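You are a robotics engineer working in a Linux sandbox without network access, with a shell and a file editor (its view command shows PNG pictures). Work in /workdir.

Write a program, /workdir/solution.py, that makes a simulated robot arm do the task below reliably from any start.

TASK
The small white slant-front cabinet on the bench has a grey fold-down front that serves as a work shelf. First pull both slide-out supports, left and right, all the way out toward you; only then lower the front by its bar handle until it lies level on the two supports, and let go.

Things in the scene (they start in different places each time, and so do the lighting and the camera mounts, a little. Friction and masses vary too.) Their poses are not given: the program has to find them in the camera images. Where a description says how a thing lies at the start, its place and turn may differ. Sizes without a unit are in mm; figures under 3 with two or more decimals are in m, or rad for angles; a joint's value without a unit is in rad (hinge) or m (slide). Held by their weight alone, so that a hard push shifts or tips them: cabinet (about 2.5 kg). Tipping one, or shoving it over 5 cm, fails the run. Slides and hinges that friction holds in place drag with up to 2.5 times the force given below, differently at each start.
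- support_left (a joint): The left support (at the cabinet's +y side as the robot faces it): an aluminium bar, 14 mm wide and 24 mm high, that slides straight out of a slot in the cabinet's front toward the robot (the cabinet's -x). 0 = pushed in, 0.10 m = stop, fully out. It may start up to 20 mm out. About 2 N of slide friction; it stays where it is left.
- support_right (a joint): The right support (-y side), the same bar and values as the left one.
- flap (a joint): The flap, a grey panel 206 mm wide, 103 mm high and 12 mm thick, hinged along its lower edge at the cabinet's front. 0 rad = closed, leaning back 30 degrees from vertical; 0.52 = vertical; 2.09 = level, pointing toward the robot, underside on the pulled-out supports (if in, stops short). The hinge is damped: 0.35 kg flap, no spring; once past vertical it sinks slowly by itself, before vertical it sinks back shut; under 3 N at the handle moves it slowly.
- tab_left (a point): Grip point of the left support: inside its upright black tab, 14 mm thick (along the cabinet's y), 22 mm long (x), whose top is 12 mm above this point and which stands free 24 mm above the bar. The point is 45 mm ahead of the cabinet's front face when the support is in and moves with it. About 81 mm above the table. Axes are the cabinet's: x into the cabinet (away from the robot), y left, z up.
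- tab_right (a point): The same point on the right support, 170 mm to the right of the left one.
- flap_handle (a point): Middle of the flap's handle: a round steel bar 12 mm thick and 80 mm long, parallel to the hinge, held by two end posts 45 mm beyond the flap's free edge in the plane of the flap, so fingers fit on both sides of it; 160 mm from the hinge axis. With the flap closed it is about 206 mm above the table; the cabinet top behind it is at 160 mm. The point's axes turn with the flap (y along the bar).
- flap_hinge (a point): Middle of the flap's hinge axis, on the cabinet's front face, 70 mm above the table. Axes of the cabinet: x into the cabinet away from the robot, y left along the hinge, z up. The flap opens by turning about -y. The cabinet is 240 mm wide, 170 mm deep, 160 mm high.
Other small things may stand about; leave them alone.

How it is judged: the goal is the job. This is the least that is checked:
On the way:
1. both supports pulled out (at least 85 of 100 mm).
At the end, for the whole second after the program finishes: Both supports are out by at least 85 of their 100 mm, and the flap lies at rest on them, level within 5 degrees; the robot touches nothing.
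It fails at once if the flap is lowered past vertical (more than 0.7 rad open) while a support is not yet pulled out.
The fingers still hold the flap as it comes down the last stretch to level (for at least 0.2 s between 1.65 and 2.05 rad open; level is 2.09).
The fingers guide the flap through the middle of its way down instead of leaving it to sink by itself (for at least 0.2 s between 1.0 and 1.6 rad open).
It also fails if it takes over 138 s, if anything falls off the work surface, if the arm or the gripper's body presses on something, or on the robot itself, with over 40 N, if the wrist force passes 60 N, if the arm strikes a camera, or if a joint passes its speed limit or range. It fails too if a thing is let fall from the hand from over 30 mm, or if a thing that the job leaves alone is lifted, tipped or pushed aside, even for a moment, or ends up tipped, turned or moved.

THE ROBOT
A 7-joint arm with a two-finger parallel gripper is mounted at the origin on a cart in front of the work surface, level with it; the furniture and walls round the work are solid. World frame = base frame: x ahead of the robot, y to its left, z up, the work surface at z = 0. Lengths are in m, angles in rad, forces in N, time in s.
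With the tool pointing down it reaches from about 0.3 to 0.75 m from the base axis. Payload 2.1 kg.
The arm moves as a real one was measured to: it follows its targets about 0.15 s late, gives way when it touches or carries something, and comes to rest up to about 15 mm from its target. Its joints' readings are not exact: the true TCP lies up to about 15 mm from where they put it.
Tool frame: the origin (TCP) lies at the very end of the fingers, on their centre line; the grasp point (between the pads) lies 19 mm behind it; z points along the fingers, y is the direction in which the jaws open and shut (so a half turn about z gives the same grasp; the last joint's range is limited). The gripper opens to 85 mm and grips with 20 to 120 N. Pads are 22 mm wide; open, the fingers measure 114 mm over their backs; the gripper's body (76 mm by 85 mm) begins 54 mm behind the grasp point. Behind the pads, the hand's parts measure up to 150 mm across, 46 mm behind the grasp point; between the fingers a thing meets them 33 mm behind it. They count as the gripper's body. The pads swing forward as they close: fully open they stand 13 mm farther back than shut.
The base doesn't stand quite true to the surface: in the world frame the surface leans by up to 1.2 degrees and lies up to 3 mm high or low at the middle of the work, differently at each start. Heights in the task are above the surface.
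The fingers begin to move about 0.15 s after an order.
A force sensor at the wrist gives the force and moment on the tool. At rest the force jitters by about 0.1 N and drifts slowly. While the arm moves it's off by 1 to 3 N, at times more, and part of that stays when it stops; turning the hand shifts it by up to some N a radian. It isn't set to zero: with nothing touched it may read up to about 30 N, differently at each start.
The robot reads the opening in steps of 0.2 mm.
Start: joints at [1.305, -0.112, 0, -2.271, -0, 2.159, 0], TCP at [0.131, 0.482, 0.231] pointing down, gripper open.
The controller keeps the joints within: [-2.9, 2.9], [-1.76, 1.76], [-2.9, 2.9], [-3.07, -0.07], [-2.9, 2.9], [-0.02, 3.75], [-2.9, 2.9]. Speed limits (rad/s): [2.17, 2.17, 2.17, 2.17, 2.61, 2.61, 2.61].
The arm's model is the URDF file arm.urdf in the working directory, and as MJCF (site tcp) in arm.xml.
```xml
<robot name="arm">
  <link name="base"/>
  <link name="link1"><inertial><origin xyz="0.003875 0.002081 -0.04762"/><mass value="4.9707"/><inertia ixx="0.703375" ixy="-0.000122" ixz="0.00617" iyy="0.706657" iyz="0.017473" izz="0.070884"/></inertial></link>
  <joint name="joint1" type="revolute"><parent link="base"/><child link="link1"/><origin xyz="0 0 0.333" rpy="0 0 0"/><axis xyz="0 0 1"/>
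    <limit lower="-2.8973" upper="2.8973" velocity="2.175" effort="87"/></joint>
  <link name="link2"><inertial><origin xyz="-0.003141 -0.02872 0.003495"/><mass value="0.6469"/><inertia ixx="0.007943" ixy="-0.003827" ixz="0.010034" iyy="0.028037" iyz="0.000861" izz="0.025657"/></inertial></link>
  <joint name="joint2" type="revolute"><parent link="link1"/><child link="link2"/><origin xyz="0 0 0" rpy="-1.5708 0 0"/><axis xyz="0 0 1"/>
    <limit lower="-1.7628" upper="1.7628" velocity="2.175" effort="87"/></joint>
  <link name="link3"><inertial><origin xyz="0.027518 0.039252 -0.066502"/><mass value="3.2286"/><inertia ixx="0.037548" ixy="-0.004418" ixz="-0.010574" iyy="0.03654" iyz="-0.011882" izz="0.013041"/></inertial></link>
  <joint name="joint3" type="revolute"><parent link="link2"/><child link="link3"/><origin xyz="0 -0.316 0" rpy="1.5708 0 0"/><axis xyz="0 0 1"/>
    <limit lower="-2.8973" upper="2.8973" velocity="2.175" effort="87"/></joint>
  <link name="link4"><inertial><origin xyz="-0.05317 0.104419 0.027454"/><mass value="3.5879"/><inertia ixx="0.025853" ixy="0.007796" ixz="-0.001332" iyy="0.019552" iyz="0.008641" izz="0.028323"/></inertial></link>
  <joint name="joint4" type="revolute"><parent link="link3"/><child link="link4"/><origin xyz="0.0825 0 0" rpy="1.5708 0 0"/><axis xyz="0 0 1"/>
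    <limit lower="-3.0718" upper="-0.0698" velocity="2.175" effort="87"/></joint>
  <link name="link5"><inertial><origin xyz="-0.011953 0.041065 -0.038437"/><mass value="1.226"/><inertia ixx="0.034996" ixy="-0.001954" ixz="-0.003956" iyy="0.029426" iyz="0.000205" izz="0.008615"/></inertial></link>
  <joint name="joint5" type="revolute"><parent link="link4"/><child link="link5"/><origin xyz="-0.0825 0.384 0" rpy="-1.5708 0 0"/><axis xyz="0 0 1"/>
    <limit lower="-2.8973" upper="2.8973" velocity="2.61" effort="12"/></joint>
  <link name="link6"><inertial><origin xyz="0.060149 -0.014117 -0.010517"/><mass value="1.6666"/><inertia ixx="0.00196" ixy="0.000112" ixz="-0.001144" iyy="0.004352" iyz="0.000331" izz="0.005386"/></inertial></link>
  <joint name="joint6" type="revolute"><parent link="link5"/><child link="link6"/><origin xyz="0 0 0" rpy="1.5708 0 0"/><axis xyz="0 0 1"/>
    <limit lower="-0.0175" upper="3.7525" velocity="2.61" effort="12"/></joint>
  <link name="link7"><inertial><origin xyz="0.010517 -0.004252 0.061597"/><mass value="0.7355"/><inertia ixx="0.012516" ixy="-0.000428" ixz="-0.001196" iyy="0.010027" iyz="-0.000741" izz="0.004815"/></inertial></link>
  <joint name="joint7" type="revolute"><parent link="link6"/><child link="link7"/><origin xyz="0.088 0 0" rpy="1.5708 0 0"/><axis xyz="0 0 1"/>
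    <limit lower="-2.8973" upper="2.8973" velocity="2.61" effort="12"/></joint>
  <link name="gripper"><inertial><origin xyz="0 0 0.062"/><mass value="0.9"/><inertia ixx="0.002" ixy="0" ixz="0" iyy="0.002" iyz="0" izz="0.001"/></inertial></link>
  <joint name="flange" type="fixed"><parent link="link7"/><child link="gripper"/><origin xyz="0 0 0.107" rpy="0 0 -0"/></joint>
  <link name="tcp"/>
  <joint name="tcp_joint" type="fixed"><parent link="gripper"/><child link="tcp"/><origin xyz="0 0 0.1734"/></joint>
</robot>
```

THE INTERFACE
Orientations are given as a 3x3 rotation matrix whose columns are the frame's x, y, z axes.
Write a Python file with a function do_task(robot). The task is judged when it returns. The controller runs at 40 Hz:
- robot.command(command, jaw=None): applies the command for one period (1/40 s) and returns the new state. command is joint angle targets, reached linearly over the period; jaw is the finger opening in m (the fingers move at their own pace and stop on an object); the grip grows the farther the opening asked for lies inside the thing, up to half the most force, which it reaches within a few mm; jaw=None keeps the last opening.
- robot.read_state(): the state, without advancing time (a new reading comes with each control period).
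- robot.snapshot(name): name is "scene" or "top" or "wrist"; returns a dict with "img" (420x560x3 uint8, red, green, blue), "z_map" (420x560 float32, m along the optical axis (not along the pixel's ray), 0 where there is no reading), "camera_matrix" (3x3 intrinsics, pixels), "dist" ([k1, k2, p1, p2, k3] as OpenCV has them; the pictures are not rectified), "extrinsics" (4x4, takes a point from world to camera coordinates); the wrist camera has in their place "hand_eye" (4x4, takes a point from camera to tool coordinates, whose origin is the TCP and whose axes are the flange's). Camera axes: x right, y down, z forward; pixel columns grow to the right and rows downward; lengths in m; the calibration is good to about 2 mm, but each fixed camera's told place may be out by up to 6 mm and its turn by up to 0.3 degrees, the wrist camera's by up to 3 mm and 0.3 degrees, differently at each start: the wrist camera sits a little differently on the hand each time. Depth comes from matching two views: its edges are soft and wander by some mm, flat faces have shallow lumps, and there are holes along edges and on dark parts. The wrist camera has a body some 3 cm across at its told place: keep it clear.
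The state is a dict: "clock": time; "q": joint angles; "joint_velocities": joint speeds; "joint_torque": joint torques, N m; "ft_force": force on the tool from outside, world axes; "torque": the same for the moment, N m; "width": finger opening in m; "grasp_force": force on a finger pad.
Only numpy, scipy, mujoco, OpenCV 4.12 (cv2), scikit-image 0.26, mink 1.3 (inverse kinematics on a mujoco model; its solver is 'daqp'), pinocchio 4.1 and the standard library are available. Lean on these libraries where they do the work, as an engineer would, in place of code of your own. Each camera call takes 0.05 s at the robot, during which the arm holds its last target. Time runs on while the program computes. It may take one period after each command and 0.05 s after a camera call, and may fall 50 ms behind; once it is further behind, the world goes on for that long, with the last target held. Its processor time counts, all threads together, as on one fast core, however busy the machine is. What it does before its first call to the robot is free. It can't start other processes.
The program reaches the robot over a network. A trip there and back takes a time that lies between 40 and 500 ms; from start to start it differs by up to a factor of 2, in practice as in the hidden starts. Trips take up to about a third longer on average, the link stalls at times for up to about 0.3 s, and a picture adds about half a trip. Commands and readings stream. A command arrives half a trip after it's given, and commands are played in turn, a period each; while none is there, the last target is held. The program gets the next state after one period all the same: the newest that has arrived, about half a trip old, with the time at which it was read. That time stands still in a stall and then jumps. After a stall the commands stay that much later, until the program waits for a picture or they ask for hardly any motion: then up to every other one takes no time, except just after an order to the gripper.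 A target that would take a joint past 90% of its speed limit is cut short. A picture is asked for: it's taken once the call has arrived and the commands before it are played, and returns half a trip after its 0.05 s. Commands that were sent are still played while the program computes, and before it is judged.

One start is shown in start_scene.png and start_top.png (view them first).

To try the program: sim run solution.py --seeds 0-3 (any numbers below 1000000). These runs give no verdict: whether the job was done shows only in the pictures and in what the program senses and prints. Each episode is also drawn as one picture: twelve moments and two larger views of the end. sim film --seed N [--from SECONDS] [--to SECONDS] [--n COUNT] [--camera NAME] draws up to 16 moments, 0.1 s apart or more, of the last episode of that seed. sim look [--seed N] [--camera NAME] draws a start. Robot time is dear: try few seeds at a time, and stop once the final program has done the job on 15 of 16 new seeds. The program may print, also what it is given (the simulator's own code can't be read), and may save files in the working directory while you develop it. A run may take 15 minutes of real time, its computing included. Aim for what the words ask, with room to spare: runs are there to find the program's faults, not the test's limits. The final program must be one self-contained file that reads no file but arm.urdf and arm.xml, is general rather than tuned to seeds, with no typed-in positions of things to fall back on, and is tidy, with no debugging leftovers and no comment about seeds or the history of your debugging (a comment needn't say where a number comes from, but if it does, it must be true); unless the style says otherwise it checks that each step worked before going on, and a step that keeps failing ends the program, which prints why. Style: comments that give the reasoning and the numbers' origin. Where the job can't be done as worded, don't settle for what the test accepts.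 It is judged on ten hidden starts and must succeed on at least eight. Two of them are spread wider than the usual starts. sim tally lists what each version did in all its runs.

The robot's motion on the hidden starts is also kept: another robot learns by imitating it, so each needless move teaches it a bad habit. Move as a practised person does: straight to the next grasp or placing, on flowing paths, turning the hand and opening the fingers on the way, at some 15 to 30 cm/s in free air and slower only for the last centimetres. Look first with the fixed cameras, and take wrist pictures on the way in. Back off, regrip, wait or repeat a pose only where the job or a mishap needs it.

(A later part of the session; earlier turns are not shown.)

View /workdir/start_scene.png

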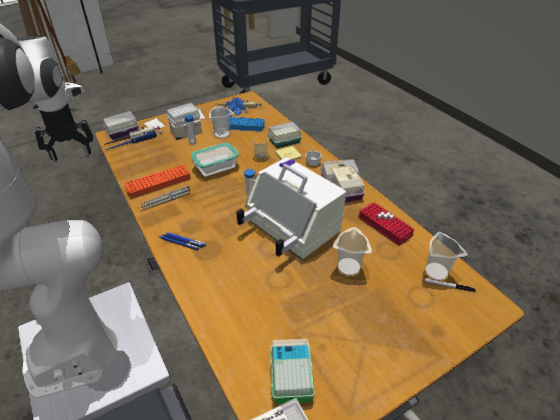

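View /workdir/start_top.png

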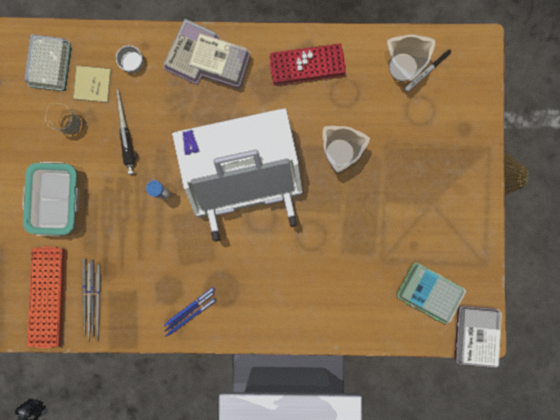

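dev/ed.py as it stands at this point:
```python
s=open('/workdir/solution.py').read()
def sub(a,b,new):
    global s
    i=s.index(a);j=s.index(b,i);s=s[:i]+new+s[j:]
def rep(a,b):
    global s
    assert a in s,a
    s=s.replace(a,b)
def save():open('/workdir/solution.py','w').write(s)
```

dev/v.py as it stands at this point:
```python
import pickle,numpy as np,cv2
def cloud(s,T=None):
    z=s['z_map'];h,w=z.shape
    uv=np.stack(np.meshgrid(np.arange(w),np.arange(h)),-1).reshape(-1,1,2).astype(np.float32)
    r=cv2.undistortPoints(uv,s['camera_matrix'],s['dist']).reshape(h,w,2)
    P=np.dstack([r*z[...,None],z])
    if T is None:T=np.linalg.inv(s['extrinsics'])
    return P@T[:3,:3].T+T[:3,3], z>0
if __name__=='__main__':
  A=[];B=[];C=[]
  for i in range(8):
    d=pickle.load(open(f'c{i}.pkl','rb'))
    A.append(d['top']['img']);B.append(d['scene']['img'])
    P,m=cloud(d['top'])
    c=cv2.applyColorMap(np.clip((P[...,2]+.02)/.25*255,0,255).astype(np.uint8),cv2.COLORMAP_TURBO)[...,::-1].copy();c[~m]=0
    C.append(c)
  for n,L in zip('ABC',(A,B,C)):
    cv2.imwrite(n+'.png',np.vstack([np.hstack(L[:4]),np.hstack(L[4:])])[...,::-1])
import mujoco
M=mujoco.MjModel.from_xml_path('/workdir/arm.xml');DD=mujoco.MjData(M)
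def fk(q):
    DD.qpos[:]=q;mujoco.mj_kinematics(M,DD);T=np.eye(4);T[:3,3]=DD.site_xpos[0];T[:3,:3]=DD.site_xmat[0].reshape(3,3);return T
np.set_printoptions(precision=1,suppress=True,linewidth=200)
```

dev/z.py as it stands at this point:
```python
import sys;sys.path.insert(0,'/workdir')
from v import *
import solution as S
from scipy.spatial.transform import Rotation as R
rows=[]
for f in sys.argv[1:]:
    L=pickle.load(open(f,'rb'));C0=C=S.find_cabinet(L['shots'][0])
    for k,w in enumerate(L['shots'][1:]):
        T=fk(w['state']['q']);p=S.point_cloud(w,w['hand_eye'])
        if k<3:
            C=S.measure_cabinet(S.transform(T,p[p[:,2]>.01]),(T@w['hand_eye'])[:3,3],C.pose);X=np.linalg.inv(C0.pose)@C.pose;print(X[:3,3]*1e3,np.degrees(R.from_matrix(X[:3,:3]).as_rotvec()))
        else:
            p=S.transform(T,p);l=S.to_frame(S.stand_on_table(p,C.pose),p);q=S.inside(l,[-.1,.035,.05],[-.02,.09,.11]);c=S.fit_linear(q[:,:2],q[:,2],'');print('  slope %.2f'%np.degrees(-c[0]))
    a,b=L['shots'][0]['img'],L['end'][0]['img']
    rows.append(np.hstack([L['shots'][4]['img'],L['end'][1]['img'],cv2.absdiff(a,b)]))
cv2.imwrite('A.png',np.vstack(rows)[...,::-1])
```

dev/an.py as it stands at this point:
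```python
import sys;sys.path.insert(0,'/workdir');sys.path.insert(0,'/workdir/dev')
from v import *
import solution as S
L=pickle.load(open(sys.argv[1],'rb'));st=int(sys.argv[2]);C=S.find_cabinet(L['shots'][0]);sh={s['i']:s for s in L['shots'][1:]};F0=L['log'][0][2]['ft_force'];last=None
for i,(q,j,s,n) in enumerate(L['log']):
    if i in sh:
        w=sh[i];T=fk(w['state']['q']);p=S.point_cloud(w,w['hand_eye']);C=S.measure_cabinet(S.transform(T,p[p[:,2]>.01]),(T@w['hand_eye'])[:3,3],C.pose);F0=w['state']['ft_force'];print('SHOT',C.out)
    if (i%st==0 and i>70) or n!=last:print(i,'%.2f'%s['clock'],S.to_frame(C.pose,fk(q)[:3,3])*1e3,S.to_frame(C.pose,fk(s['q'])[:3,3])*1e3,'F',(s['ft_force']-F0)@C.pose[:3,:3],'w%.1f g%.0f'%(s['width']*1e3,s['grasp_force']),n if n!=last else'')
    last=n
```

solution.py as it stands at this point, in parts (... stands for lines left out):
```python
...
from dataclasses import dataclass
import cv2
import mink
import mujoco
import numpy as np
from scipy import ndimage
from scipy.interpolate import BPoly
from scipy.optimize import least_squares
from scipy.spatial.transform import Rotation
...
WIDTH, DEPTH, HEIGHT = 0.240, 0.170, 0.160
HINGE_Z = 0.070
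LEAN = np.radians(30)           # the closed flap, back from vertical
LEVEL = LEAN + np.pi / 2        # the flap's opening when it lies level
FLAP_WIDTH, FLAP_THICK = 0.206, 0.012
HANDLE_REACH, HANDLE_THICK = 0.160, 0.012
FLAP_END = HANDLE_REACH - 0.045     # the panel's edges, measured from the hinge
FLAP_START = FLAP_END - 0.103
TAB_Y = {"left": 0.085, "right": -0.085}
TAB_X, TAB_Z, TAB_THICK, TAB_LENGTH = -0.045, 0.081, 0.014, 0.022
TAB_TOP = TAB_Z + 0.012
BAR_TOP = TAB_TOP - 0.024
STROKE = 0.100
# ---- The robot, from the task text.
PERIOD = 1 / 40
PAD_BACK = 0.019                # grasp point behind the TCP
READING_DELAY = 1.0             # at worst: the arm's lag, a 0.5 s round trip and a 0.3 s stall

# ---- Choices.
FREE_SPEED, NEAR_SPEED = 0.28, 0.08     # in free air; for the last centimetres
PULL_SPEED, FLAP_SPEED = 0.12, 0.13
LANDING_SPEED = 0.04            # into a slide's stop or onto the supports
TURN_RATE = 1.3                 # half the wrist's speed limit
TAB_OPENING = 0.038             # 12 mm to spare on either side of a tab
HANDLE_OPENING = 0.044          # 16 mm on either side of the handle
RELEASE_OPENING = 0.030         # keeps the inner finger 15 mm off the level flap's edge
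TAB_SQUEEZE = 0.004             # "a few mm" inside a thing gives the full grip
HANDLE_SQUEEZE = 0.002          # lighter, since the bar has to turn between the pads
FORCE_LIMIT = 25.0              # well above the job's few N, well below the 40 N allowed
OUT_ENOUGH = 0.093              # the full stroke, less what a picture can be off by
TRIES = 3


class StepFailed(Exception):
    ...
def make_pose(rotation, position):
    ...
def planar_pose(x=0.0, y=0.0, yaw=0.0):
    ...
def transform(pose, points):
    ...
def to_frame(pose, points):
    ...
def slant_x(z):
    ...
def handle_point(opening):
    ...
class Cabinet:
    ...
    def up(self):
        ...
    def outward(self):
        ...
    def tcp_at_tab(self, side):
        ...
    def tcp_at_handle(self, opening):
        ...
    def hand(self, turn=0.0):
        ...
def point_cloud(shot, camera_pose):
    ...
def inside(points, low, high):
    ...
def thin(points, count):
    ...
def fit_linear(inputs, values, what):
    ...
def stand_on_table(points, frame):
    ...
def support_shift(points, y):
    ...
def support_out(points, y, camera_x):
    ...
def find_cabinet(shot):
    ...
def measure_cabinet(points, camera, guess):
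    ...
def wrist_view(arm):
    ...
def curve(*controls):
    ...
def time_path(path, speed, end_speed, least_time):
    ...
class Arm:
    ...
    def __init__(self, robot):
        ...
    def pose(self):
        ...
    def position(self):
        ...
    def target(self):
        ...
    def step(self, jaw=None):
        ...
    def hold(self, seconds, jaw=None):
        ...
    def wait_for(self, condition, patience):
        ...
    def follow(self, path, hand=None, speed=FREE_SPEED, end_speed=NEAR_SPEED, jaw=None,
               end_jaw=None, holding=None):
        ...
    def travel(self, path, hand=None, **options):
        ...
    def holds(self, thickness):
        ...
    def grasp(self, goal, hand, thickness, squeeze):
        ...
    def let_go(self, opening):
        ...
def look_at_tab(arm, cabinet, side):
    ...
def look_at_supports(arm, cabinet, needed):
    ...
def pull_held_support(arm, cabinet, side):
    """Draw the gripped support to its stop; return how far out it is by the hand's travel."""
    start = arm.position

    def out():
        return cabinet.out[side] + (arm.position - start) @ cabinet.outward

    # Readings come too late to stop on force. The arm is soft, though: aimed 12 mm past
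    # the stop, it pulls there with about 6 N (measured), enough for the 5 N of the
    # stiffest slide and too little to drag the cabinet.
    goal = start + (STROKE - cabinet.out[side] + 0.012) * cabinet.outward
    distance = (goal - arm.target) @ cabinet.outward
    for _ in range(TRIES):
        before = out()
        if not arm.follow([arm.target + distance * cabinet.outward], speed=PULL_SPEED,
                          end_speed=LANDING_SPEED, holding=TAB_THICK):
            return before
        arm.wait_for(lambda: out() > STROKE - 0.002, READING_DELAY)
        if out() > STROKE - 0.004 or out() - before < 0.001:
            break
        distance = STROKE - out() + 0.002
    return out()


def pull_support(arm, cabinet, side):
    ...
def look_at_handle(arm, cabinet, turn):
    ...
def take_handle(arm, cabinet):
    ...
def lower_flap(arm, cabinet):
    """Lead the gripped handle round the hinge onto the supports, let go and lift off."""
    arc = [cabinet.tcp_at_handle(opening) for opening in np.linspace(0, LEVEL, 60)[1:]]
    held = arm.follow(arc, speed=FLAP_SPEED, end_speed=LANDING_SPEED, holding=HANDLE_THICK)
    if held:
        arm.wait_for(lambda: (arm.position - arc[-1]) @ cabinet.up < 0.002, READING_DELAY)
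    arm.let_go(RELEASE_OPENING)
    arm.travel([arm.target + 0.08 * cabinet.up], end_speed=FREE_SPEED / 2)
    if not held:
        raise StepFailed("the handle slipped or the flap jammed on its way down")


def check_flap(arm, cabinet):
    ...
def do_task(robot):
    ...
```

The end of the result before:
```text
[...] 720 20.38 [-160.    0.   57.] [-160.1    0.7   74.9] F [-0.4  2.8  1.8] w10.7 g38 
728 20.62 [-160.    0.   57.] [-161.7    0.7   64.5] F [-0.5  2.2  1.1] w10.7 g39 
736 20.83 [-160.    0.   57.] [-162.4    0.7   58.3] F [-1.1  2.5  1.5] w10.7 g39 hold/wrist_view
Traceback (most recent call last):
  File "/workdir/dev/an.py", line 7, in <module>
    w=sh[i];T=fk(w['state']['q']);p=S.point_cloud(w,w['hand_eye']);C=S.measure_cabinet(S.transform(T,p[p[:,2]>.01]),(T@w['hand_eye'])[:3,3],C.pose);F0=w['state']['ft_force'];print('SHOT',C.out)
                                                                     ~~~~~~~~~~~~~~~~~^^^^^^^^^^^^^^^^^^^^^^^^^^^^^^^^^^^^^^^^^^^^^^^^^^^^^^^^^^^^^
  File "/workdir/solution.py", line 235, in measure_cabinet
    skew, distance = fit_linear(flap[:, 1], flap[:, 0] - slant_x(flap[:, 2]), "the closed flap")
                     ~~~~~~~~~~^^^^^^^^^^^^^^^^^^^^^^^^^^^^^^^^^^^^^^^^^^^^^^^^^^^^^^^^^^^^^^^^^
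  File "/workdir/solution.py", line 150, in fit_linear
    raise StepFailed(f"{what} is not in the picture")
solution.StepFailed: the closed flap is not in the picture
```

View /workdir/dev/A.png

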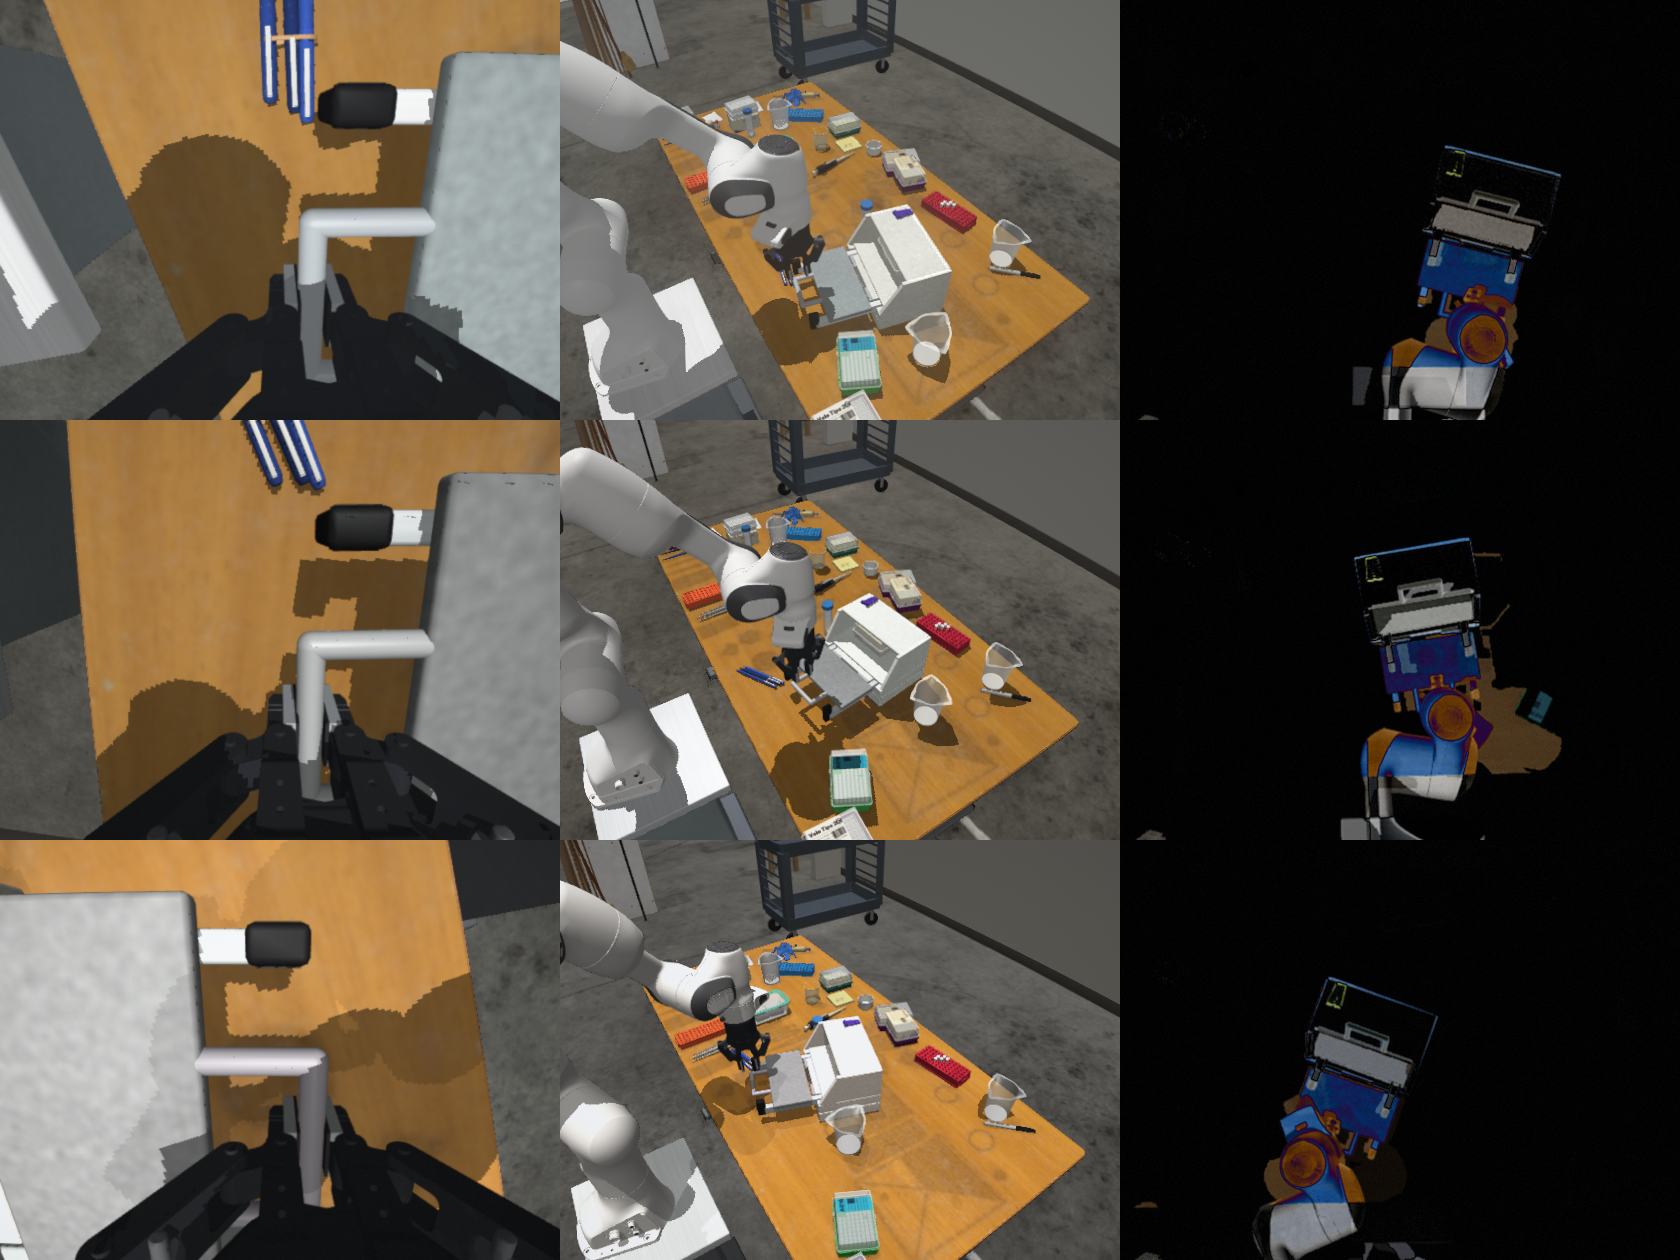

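```bash
cd /workdir; cat > dev/edit.py <<'E'
from ed import *
sub("    # Readings come too late","    distance = (goal",'''    # Readings come too late to stop on force, so the arm's softness sets the force. It gives
    # about 1.5 mm per N (measured): aimed 8 mm past the stop, it arrives with the 5 N that
    # the stiffest slide needs, and stays under the 6 N at which the cabinet starts to slip.
    goal = start + (STROKE - cabinet.out[side] + 0.008) * cabinet.outward
''')
rep("out() > STROKE - 0.002, READING_DELAY)\n        if out() > STROKE - 0.004 or out() - before < 0.001:\n            break",
    "out() > STROKE - 0.003, READING_DELAY)\n        if arrived or out() - before < 0.001:\n            break")
rep("        arm.wait_for(lambda: out()","        arrived = arm.wait_for(lambda: out()")
rep("HANDLE_SQUEEZE = 0.002          #","HANDLE_SQUEEZE = 0.0015         #")
rep("PULL_SPEED, FLAP_SPEED = 0.12, 0.13","PULL_SPEED, FLAP_SPEED = 0.12, 0.12     # unhurried, as the cabinet slips easily")
sub("    held = arm.follow(arc","    arm.let_go(RELEASE",'''    # The hand rests a few mm off its aim, so the bar sits that much off the pads' middle.
    level = arc[-1] + ((arm.position - cabinet.tcp_at_handle(0)) @ cabinet.up) * cabinet.up
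    # The bar may also roll up the pads as it turns. Aiming 5 mm lower seats the flap
    # all the same, and the soft arm makes only a few N of what is left over.
    held = arm.follow([arc[:-3], level - 0.005 * cabinet.up], speed=FLAP_SPEED,
                      end_speed=LANDING_SPEED, holding=HANDLE_THICK)
    if held:
        arm.wait_for(lambda: (arm.position - level) @ cabinet.up < 0.002, READING_DELAY)
''')
save()
E
python dev/edit.py
cat > dev/kin.py <<'E'
import sys,itertools;sys.path.insert(0,'/workdir')
from v import *
import solution as S
class R:
    def __init__(s):s.q=np.array([1.305,-.112,0,-2.271,0,2.159,0]);s.w=.085;s.Q=[s.q];s.E=[]
    def read_state(s):return dict(q=s.q,ft_force=np.zeros(3),width=max(s.w,.012),grasp_force=20*(s.w<.012))
    def command(s,q,j):
        s.q=q.copy();s.w=j or s.w;s.Q.append(s.q);e=s.arm.tcp_task.compute_error(s.arm.commanded);s.E.append([np.linalg.norm(e[:3])*1e3,np.degrees(np.linalg.norm(e[3:]))]);return s.read_state()
S.print=lambda *a:None;S.look_at_supports=lambda a,c,n:c
for x,y,yaw in itertools.product((.45,.64,.70),(-.22,0,.22),(-35,0,35)):
    r=R();a=r.arm=S.Arm(r);c=S.Cabinet(S.planar_pose(x,y,np.radians(yaw)),dict(left=.01,right=.01))
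    for s in S.TAB_Y:S.pull_support(a,c,s)
    S.take_handle(a,c);S.lower_flap(a,c);Q=np.array(r.Q)
    print(x,y,yaw,'err',np.max(r.E,0),'v %.1f'%(abs(np.diff(Q,axis=0)).max()*40),Q.min(0),Q.max(0))
E
OMP_NUM_THREADS=1 python dev/kin.py
cat solution.py dev/tail.py | sed 's/^    arm.let_go(RELEASE_OPENING)/    arm.robot.snapshot("wrist");arm.robot.read_state()\n&/' > logged.py; rm dev/r_*; sim run logged.py --seeds 0,2,3; cd dev; python z.py $(ls -tr r_*)
```

```text
0.45 -0.22 -35 err [0. 0.] v 1.4 [-0.6 -0.6 -0.  -2.9 -0.   2.  -0. ] [ 1.3  0.2  0.  -2.   0.   2.8  1.8]
0.45 -0.22 0 err [0. 0.] v 1.7 [-0.8 -0.7 -0.  -3.  -0.   2.  -0.8] [ 1.3  0.2  0.1 -2.   0.   2.7  1.2]
0.45 -0.22 35 err [0. 0.] v 1.7 [-0.8 -0.9 -0.  -2.9 -0.   2.  -1.4] [ 1.3  0.3  0.  -2.1  0.   2.7  0.6]
0.45 0 -35 err [1.1 7.2] v 1.4 [-0.1 -0.6 -0.  -3.  -0.   2.1 -1.1] [ 1.3  0.1  0.  -2.2  0.   2.8  1. ]
0.45 0 0 err [0.7 4.9] v 1.5 [-0.3 -0.6 -0.  -3.  -0.   2.1 -0.3] [ 1.3  0.   0.1 -2.1  0.   2.7  1.6]
0.45 0 35 err [1.1 7.2] v 1.7 [-0.4 -0.6 -0.  -3.  -0.   2.1 -1. ] [ 1.3  0.1  0.1 -2.2  0.   2.8  1.1]
0.45 0.22 -35 err [0. 0.] v 1.6 [ 0.3 -0.4 -0.1 -2.8 -0.   2.1 -0.6] [ 1.3  0.3  0.  -2.1  0.   2.7  1.4]
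0.45 0.22 0 err [0. 0.] v 1.2 [ 0.3 -0.5 -0.  -3.  -0.   2.   0. ] [ 1.3  0.2  0.  -2.   0.   2.7  2.2]
0.45 0.22 35 err [0. 0.] v 1.5 [ 0.2 -0.4 -0.  -2.9 -0.   2.  -0.4] [ 1.3  0.2  0.1 -2.   0.   2.8  1.4]
0.64 -0.22 -35 err [0.1 0. ] v 1.5 [-0.4 -0.4 -0.  -2.5 -0.   1.7  0. ] [ 1.3  0.8  0.  -1.   0.   2.6  1.9]
0.64 -0.22 0 err [0.1 0. ] v 1.5 [-0.6 -0.4 -0.  -2.6 -0.   1.7 -0.6] [ 1.3  0.8  0.  -1.   0.   2.6  1.3]
0.64 -0.22 35 err [0.1 0. ] v 1.6 [-0.6 -0.5 -0.  -2.7 -0.   1.8 -1.2] [ 1.3  0.7  0.  -1.2  0.   2.5  0.7]
0.64 0 -35 err [0.1 0. ] v 1.3 [-0.1 -0.2 -0.  -2.5 -0.   1.9 -1. ] [ 1.3  0.6  0.  -1.4  0.   2.6  0.9]
0.64 0 0 err [0.1 0. ] v 1.4 [-0.2 -0.3 -0.  -2.5 -0.   1.8 -0.2] [ 1.3  0.6  0.  -1.3  0.   2.6  1.6]
0.64 0 35 err [0. 0.] v 1.6 [-0.3 -0.3 -0.  -2.5 -0.   1.9 -0.9] [ 1.3  0.6  0.  -1.4  0.   2.6  1. ]
0.64 0.22 -35 err [0.1 0. ] v 1.4 [ 0.2 -0.1 -0.  -2.3 -0.   1.8 -0.7] [ 1.3  0.7  0.  -1.2  0.   2.5  1.2]
0.64 0.22 0 err [0.1 0. ] v 1.5 [ 0.2 -0.1 -0.  -2.4 -0.   1.7  0. ] [ 1.3  0.8  0.  -1.   0.   2.6  2. ]
0.64 0.22 35 err [0.1 0. ] v 1.5 [ 0.1 -0.1 -0.  -2.4 -0.   1.7 -0.5] [ 1.3  0.8  0.  -1.   0.   2.6  1.3]
0.7 -0.22 -35 err [1.1 7.2] v 1.8 [-0.4 -0.3 -0.  -2.5 -0.   1.7  0. ] [ 1.3  1.   0.  -0.8  0.   2.7  2. ]
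0.7 -0.22 0 err [1.1 7.3] v 1.8 [-0.5 -0.4 -0.  -2.6 -0.   1.7 -0.5] [ 1.3  1.   0.  -0.8  0.   2.7  1.3]
0.7 -0.22 35 err [0.4 2.9] v 1.5 [-0.5 -0.5 -0.  -2.6 -0.   1.6 -1.2] [ 1.3  0.9  0.  -0.8  0.   2.5  0.7]
0.7 0 -35 err [0.1 0. ] v 1.6 [-0.1 -0.2 -0.  -2.4 -0.   1.7 -1. ] [ 1.3  0.8  0.  -0.8  0.   2.5  0.9]
0.7 0 0 err [0.2 1.7] v 1.7 [-0.2 -0.2 -0.  -2.4 -0.   1.6 -0.2] [ 1.3  0.9  0.  -0.8  0.   2.6  1.6]
0.7 0 35 err [0.1 0. ] v 1.5 [-0.2 -0.3 -0.  -2.5 -0.   1.7 -0.9] [ 1.3  0.8  0.  -0.8  0.   2.5  1. ]
0.7 0.22 -35 err [0.4 2.9] v 1.8 [ 0.2 -0.1 -0.  -2.3 -0.   1.6 -0.7] [ 1.3  0.9  0.  -0.8  0.   2.5  1.2]
0.7 0.22 0 err [1.1 7.3] v 1.8 [ 0.2 -0.1 -0.  -2.3 -0.   1.7  0. ] [ 1.3  1.   0.  -0.8  0.   2.7  2. ]
0.7 0.22 35 err [1.1 7.2] v 1.8 [ 0.1 -0.1 -0.  -2.3 -0.   1.7 -0.5] [ 1.3  1.   0.  -0.8  0.   2.7  1.3]
seed 0: ran (26.47 s, 0.17 s of it while the program computed)
  peaks (forces smoothed over 0.04 s; joint_speed as a share of its limit): {'wrist_N': 11.94, 'joint_speed': 0.56}
  printed:
    left support pulled out to 97 mm by the hand's travel
    right support pulled out to 97 mm by the hand's travel
    supports seen out by 99 mm (left), 99 mm (right)
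    Done: the flap lies on the supports, -0.3 degrees off level.
    dev/r_37015.pkl
seed 2: ran (24.47 s, 0.12 s of it while the program computed)
  peaks (forces smoothed over 0.04 s; joint_speed as a share of its limit): {'wrist_N': 10.03, 'joint_speed': 0.59}
  printed:
    left support pulled out to 97 mm by the hand's travel
    right support pulled out to 98 mm by the hand's travel
    supports seen out by 100 mm (left), 100 mm (right)
    Done: the flap lies on the supports, -0.2 degrees off level.
    dev/r_4421.pkl
seed 3: ran (25.4 s, 0.33 s of it while the program computed)
  peaks (forces smoothed over 0.04 s; joint_speed as a share of its limit): {'wrist_N': 11.34, 'joint_speed': 0.59}
  printed:
    left support pulled out to 98 mm by the hand's travel
    right support pulled out to 98 mm by the hand's travel
    supports seen out by 100 mm (left), 100 mm (right)
    Done: the flap lies on the supports, -0.3 degrees off level.
    dev/r_78887.pkl
seed 0 drawn, picture: /workdir/pics/film_18_0.png
seed 2 drawn, picture: /workdir/pics/film_18_2.png
seed 3 drawn, picture: /workdir/pics/film_18_3.png
3 run
[11.2 -4.1 -0.5] [-0.4 -1.2  0.9]
[ 7.1 -7.6 -2.6] [-0.7 -0.9  0.8]
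[ 9.7 -9.9 -2.6] [-0.8 -1.  -0. ]
  slope -0.03
  slope -0.19
[16.1  3.7  9.1] [-0.3 -1.7 -0.1]
[11.7 -0.4  6. ] [-0.7 -1.4 -0.2]
[15.3  0.8  6.9] [-0.5 -1.1 -1. ]
  slope -0.36
  slope -0.26
[13.1  0.2 -0.3] [-0.4 -1.5  0. ]
[10.  -5.3 -2.1] [-0.8 -1.3  0.6]
[11.7 -5.9 -1.8] [-0.6 -1.  -0.2]
  slope -0.35
  slope -0.21
```

```bash
cd /workdir; sed -i "s/L\['shots'\]\[1:\]/L['shots'][1:4]/" dev/an.py; python dev/an.py dev/r_37015.pkl 6 | awk '$1>=225 && $1<=275 || $1>420 && $1<475 || $1>=580' | cut -c1-130
```

View /workdir/dev/A.png

```text
SHOT {'left': np.float64(0.01692004736894885), 'right': np.float64(0.010761989233661631)}
228 6.79 [-153.1   85.    72. ] [-111.2   82.4   68.6] F [ 5.5 -1.5  1.3] w12.8 g59 
234 6.97 [-155.3   85.    72. ] [-125.3   82.5   68.9] F [ 5.  -1.   0.5] w12.8 g59 
237 7.04 [-155.4   85.    72. ] [-129.2   82.4   68.9] F [ 5.3 -0.9  1. ] w12.8 g59 wait_for/pull_held_support
240 7.12 [-155.4   85.    72. ] [-132.6   82.4   69. ] F [ 5.1 -0.6  1.8] w12.8 g59 
246 7.29 [-155.4   85.    72. ] [-139.    82.5   69.1] F [ 5.2 -0.8  1.2] w12.8 g59 
252 7.40 [-155.4   85.    72. ] [-143.1   82.5   69.2] F [ 5.2 -0.5  1.7] w12.8 g59 
255 7.47 [-155.4   85.    72. ] [-145.6   82.5   69.2] F [ 5.  -0.3  0.6] w12.8 g59 hold/let_go
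258 7.58 [-155.4   85.    72. ] [-147.6   82.5   69.3] F [ 5.1 -0.1 -0.2] w12.8 g58 
261 7.63 [-155.4   85.    72. ] [-148.1   82.5   69.3] F [ 5.  -0.3  0.1] w12.8 g58 follow/travel
264 7.71 [-155.4   85.    74.1] [-148.2   82.5   69.3] F [ 5.  -0.2  0.4] w12.8 g59 
270 7.88 [-152.9   81.1   98.7] [-148.2   82.5   69.3] F [ 5.1 -0.   0.1] w12.8 g59 
SHOT {'left': np.float64(0.10103134482124015), 'right': np.float64(0.010456148862791503)}
426 12.43 [-155.  -85.   72.] [-120.8  -83.4   68.9] F [2.2 1.9 2.5] w12.8 g60 
432 12.58 [-157.2  -85.    72. ] [-131.7  -83.3   69. ] F [2.5 1.9 1.8] w12.8 g60 
435 12.66 [-157.3  -85.    72. ] [-136.   -83.2   69.1] F [2.8 1.3 2.1] w12.8 g60 wait_for/pull_held_support
438 12.71 [-157.3  -85.    72. ] [-138.5  -83.2   69.2] F [2.5 1.  2.1] w12.8 g60 
444 12.85 [-157.3  -85.    72. ] [-144.5  -83.1   69.2] F [2.3 1.5 2.1] w12.8 g60 
447 12.93 [-157.3  -85.    72. ] [-147.3  -83.    69.3] F [2.8 1.2 1.8] w12.8 g60 hold/let_go
450 13.03 [-157.3  -85.    72. ] [-150.   -83.    69.3] F [4.9 1.7 1. ] w12.8 g60 
453 13.11 [-157.3  -85.    72. ] [-150.   -83.    69.4] F [ 5.6  1.9 -0.5] w12.8 g59 follow/travel
456 13.18 [-157.3  -85.    74.1] [-150.   -83.    69.4] F [5.2 1.9 0.2] w12.8 g59 
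462 13.31 [-157.1  -85.   100.1] [-150.   -83.    69.3] F [5.3 1.9 0.1] w12.8 g59 
468 13.42 [-153.4  -83.8  141.1] [-150.   -83.    69.4] F [5.2 1.9 0.1] w12.8 g59 
474 13.62 [-139.9  -79.2  179.7] [-155.6  -83.8   66.7] F [-0.7 -0.  -1.3] w38.6 g0 
SHOT {'left': np.float64(0.09909929102207857), 'right': np.float64(0.09909286733385295)}
582 16.96 [ 85.2   0.  186.6] [ 83.1  -0.3 182.9] F [-0.1 -0.3 -0.8] w38.2 g0 
588 17.11 [ 85.2   0.  186.6] [ 83.7  -0.3 182.9] F [-0.3  0.1  0.6] w15.6 g0 
590 17.18 [ 85.2   0.  186.6] [ 82.9  -0.3 183. ] F [-1.9  0.1  0.1] w11.1 g25 follow/lower_flap
594 17.28 [ 83.7   0.  187.5] [ 82.9  -0.3 183. ] F [-1.1  0.2  0.8] w11.1 g25 
600 17.43 [ 72.1  -0.  193.8] [ 82.9  -0.3 183. ] F [-1.  -0.   0.5] w11.1 g25 
606 17.56 [ 55.7  -0.  200.9] [ 82.9  -0.3 183. ] F [-1.1 -0.1  0.6] w11.1 g25 
612 17.69 [ 38.6   0.  206.2] [ 82.9  -0.3 183. ] F [-1.   0.   0.4] w11.1 g25 
618 17.88 [ 21.    0.  209.5] [ 81.2  -0.3 184.1] F [ 1.7  0.3 -1.9] w11.1 g25 
624 18.02 [  3.1   0.  210.9] [ 72.   -0.4 189.6] F [ 1.3 -0.4 -4.3] w11.1 g25 
630 18.13 [-14.7   0.  210.2] [ 60.8  -0.4 195.4] F [ 1.3 -0.6 -1.9] w10.9 g25 
636 18.27 [-32.5   0.  207.6] [ 44.4  -0.4 202.2] F [ 2.5 -0.5 -1.4] w10.9 g24 
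642 18.48 [-49.7   0.  203. ] [ 20.9  -0.4 208.4] F [ 3.2 -0.9 -0.2] w10.9 g24 
648 18.57 [-66.4   0.  196.5] [ 12.   -0.4 209.8] F [2.6 0.  2.7] w10.9 g24 
654 18.77 [-82.3   0.  188.1] [-11.   -0.4 211.2] F [ 2.9 -0.3  4.9] w10.9 g24 
660 18.92 [-97.1   0.  178.1] [-26.3  -0.3 209.6] F [1.6 0.2 8.9] w10.9 g25 
666 19.02 [-110.7    0.   166.4] [-38.6  -0.2 206.9] F [ 0.9 -1.   7.5] w10.9 g25 
672 19.20 [-122.9    0.   153.3] [-61.7  -0.1 199. ] F [-0.5 -0.7  7.6] w10.9 g25 
678 19.36 [-133.6    0.   139. ] [-80.8   0.1 189.3] F [-1.3 -1.   5.8] w10.9 g25 
684 19.52 [-142.5    0.   123.5] [-99.3   0.3 176.6] F [-2.5 -1.1  6.3] w10.9 g26 
690 19.68 [-149.8    0.   107.1] [-114.1    0.5  163.5] F [-3.  -0.1  4.4] w10.9 g26 
696 19.77 [-154.9    0.    91. ] [-122.9    0.6  153.9] F [-1.6 -0.3  4.3] w10.9 g26 
702 19.98 [-157.7    0.    77.8] [-138.     0.9  133.3] F [ 0.4 -0.4  1.4] w10.9 g26 
708 20.13 [-158.8    0.    67.9] [-145.5    1.1  119.9] F [1.9 1.4 1.5] w10.9 g26 
714 20.28 [-159.3    0.    60.5] [-152.3    1.2  105. ] F [1.7 1.6 1.6] w10.9 g26 
720 20.38 [-159.6    0.    54.3] [-155.6    1.2   95.5] F [1.1 2.3 1.8] w10.9 g26 
726 20.57 [-159.9    0.    49.4] [-160.2    1.2   77.3] F [0.1 2.1 1. ] w10.9 g26 
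732 20.72 [-160.    -0.    48.4] [-161.7    1.2   67.8] F [-1.2  1.8  0.7] w10.9 g27 
733 20.75 [-160.    -0.    48.4] [-162.     1.2   65.9] F [-1.8  1.7  0.8] w10.9 g27 wait_for/lower_flap
738 20.87 [-160.    -0.    48.4] [-162.6    1.2   60.3] F [-0.9  2.   1. ] w10.9 g27 
744 21.00 [-160.    -0.    48.4] [-163.     1.2   55. ] F [-1.8  1.7  1.6] w10.9 g27 
745 21.58 [-160.    -0.    48.4] [-163.5    1.2   50.5] F [-5.4  1.9 10.9] w10.9 g28 hold/let_go
750 21.71 [-160.    -0.    48.4] [-163.5    1.2   50.5] F [-5.3  1.9 10.9] w10.9 g28 
751 21.73 [-160.    -0.    48.4] [-163.5    1.2   50.5] F [-5.3  1.9 10.9] w10.9 g28 follow/travel
756 21.82 [-160.     0.    55.2] [-163.5    1.2   50.5] F [-5.2  1.9 11. ] w10.9 g28 
762 22.04 [-160.     0.    86.2] [-163.5    1.2   50.5] F [-5.3  1.9 11. ] w10.9 g28 
768 22.15 [-160.     0.   114.2] [-163.4    1.2   50.4] F [-0.7 -0.   0.5] w14.5 g0 
774 22.15 [-160.     0.   127.4] [-163.4    1.2   50.4] F [-0.7 -0.   0.5] w14.5 g0 
779 22.47 [-160.     0.   128.4] [-158.8    1.1   54. ] F [-1.5  0.3 -1.8] w30.1 g0 hold/wrist_view
780 22.49 [-160.     0.   128.4] [-157.2    1.    56.8] F [-1.1 -0.3 -0.8] w30.1 g0 
786 22.59 [-160.     0.   128.4] [-153.4    0.9   68.7] F [-1.7 -0.1  0.9] w30.1 g0
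```

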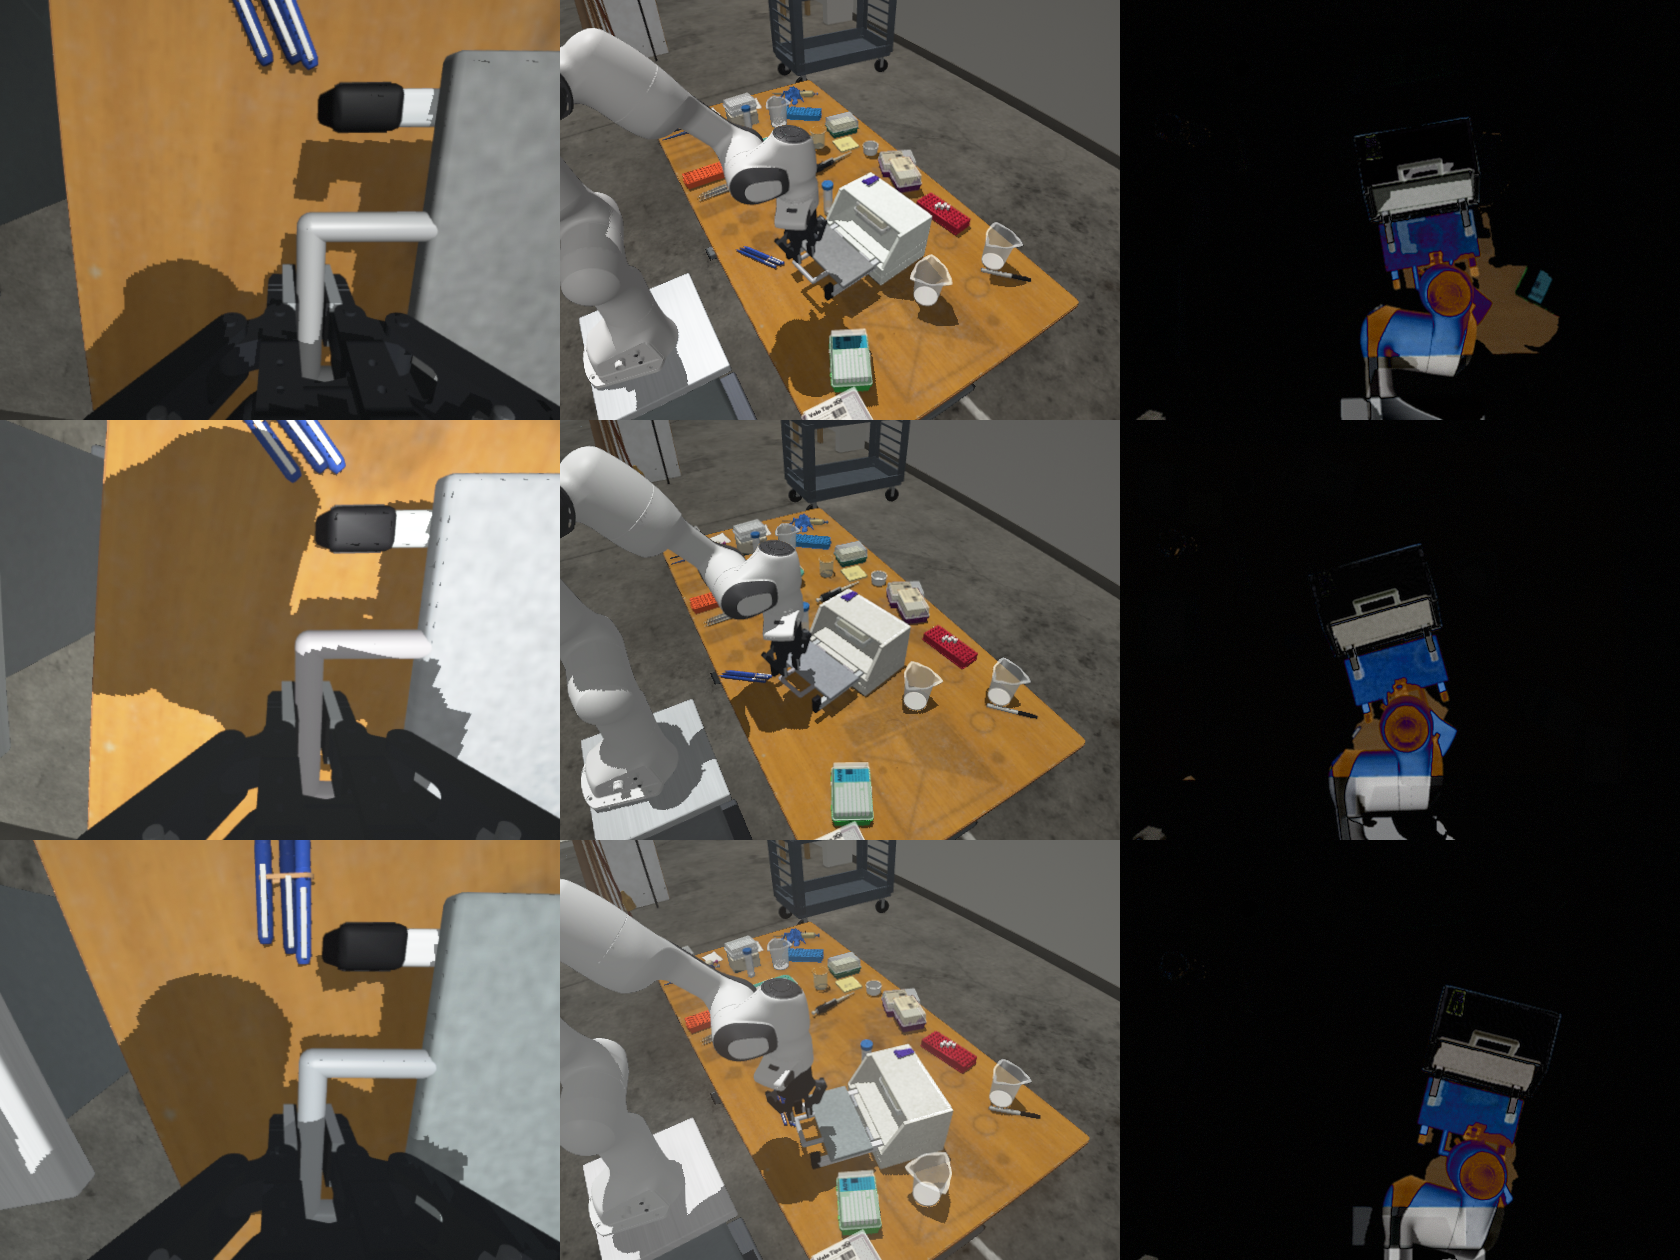

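```bash
cd /workdir; sed -i 's/level - 0.005 \* cabinet.up/level - 0.001 * cabinet.up/' solution.py
cat > dev/seat.py <<'E'
import sys;sys.path.insert(0,'/workdir')
from v import *
for f in sys.argv[1:]:
    L=pickle.load(open(f,'rb'));g=L['log'];I=[i for i,x in enumerate(g) if 'lower_flap' in x[3]];e=I[-1];z0=fk(g[e][0])[2,3]
    r=next(i for i in range(e,len(g)) if g[i][2]['width']>.016);F0=g[r][2]['ft_force']
    print(f,'z-aim/Fz:',' '.join('%.1f/%.1f'%((fk(g[i][2]['q'])[2,3]-z0)*1e3,(g[i][2]['ft_force']-F0)[2]) for i in range(e-4,r,2)),'grip',min(g[i][2]['grasp_force'] for i in I[3:]).__round__())
E
cat solution.py dev/tail.py > logged.py; rm dev/r_*; sim run logged.py --seeds 10-13 | grep -v drawn; cd dev; python seat.py r_*
```

```text
seed 10: ran (24.73 s, 0.17 s of it while the program computed)
  peaks (forces smoothed over 0.04 s; joint_speed as a share of its limit): {'wrist_N': 7.19, 'joint_speed': 0.51}
  printed:
    left support pulled out to 98 mm by the hand's travel
    right support pulled out to 97 mm by the hand's travel
    supports seen out by 99 mm (left), 99 mm (right)
    Done: the flap lies on the supports, -0.3 degrees off level.
    dev/r_60564.pkl
seed 11: ran (24.98 s, 0.17 s of it while the program computed)
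  peaks (forces smoothed over 0.04 s; joint_speed as a share of its limit): {'wrist_N': 8.59, 'joint_speed': 0.52}
  printed:
    left support pulled out to 97 mm by the hand's travel
    right support pulled out to 97 mm by the hand's travel
    supports seen out by 99 mm (left), 101 mm (right)
    Done: the flap lies on the supports, -0.1 degrees off level.
    dev/r_32658.pkl
seed 12: ran (27.37 s, 0.27 s of it while the program computed)
  peaks (forces smoothed over 0.04 s; joint_speed as a share of its limit): {'wrist_N': 7.32, 'joint_speed': 0.52}
  printed:
    left support pulled out to 99 mm by the hand's travel
    right support pulled out to 98 mm by the hand's travel
    supports seen out by 100 mm (left), 100 mm (right)
    Done: the flap lies on the supports, -0.3 degrees off level.
    dev/r_24418.pkl
seed 13: ran (27.2 s, 0.28 s of it while the program computed)
  peaks (forces smoothed over 0.04 s; joint_speed as a share of its limit): {'wrist_N': 7.7, 'joint_speed': 0.58}
  printed:
    left support pulled out to 97 mm by the hand's travel
    right support pulled out to 97 mm by the hand's travel
    supports seen out by 100 mm (left), 101 mm (right)
    Done: the flap lies on the supports, -0.3 degrees off level.
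    dev/r_65325.pkl
4 run
r_24418.pkl z-aim/Fz: 6.7/1.3 4.8/1.4 2.6/0.3 1.2/1.2 0.1/0.5 -0.5/0.3 -0.7/0.4 -0.9/0.6 -0.9/0.4 -0.9/0.3 -0.9/0.5 -0.9/0.5 -0.9/0.4 -0.9/0.4 -0.9/0.3 -0.9/0.5 -0.9/-0.2 grip 24
r_32658.pkl z-aim/Fz: 5.9/1.3 4.0/1.6 2.3/1.3 0.8/0.7 0.6/0.9 -1.0/4.0 -1.1/5.3 -1.1/5.4 -1.1/5.5 -1.1/5.6 -1.1/5.6 -1.1/5.5 -1.1/5.7 -1.2/0.1 grip 24
r_60564.pkl z-aim/Fz: 6.4/1.3 4.2/1.6 2.7/0.7 1.4/0.9 0.6/1.3 0.3/1.4 0.2/1.3 0.2/1.4 0.2/1.3 0.2/1.3 0.2/1.3 0.2/0.2 grip 24
r_65325.pkl z-aim/Fz: 7.6/-0.1 7.6/-0.1 -0.7/0.2 -1.2/0.2 -1.4/0.2 -1.4/0.0 -1.4/0.3 -1.4/0.2 -1.4/0.1 -1.4/0.1 -1.4/0.1 -1.4/0.0 -1.4/0.1 -1.4/0.0 -1.4/-1.6 grip 23
```

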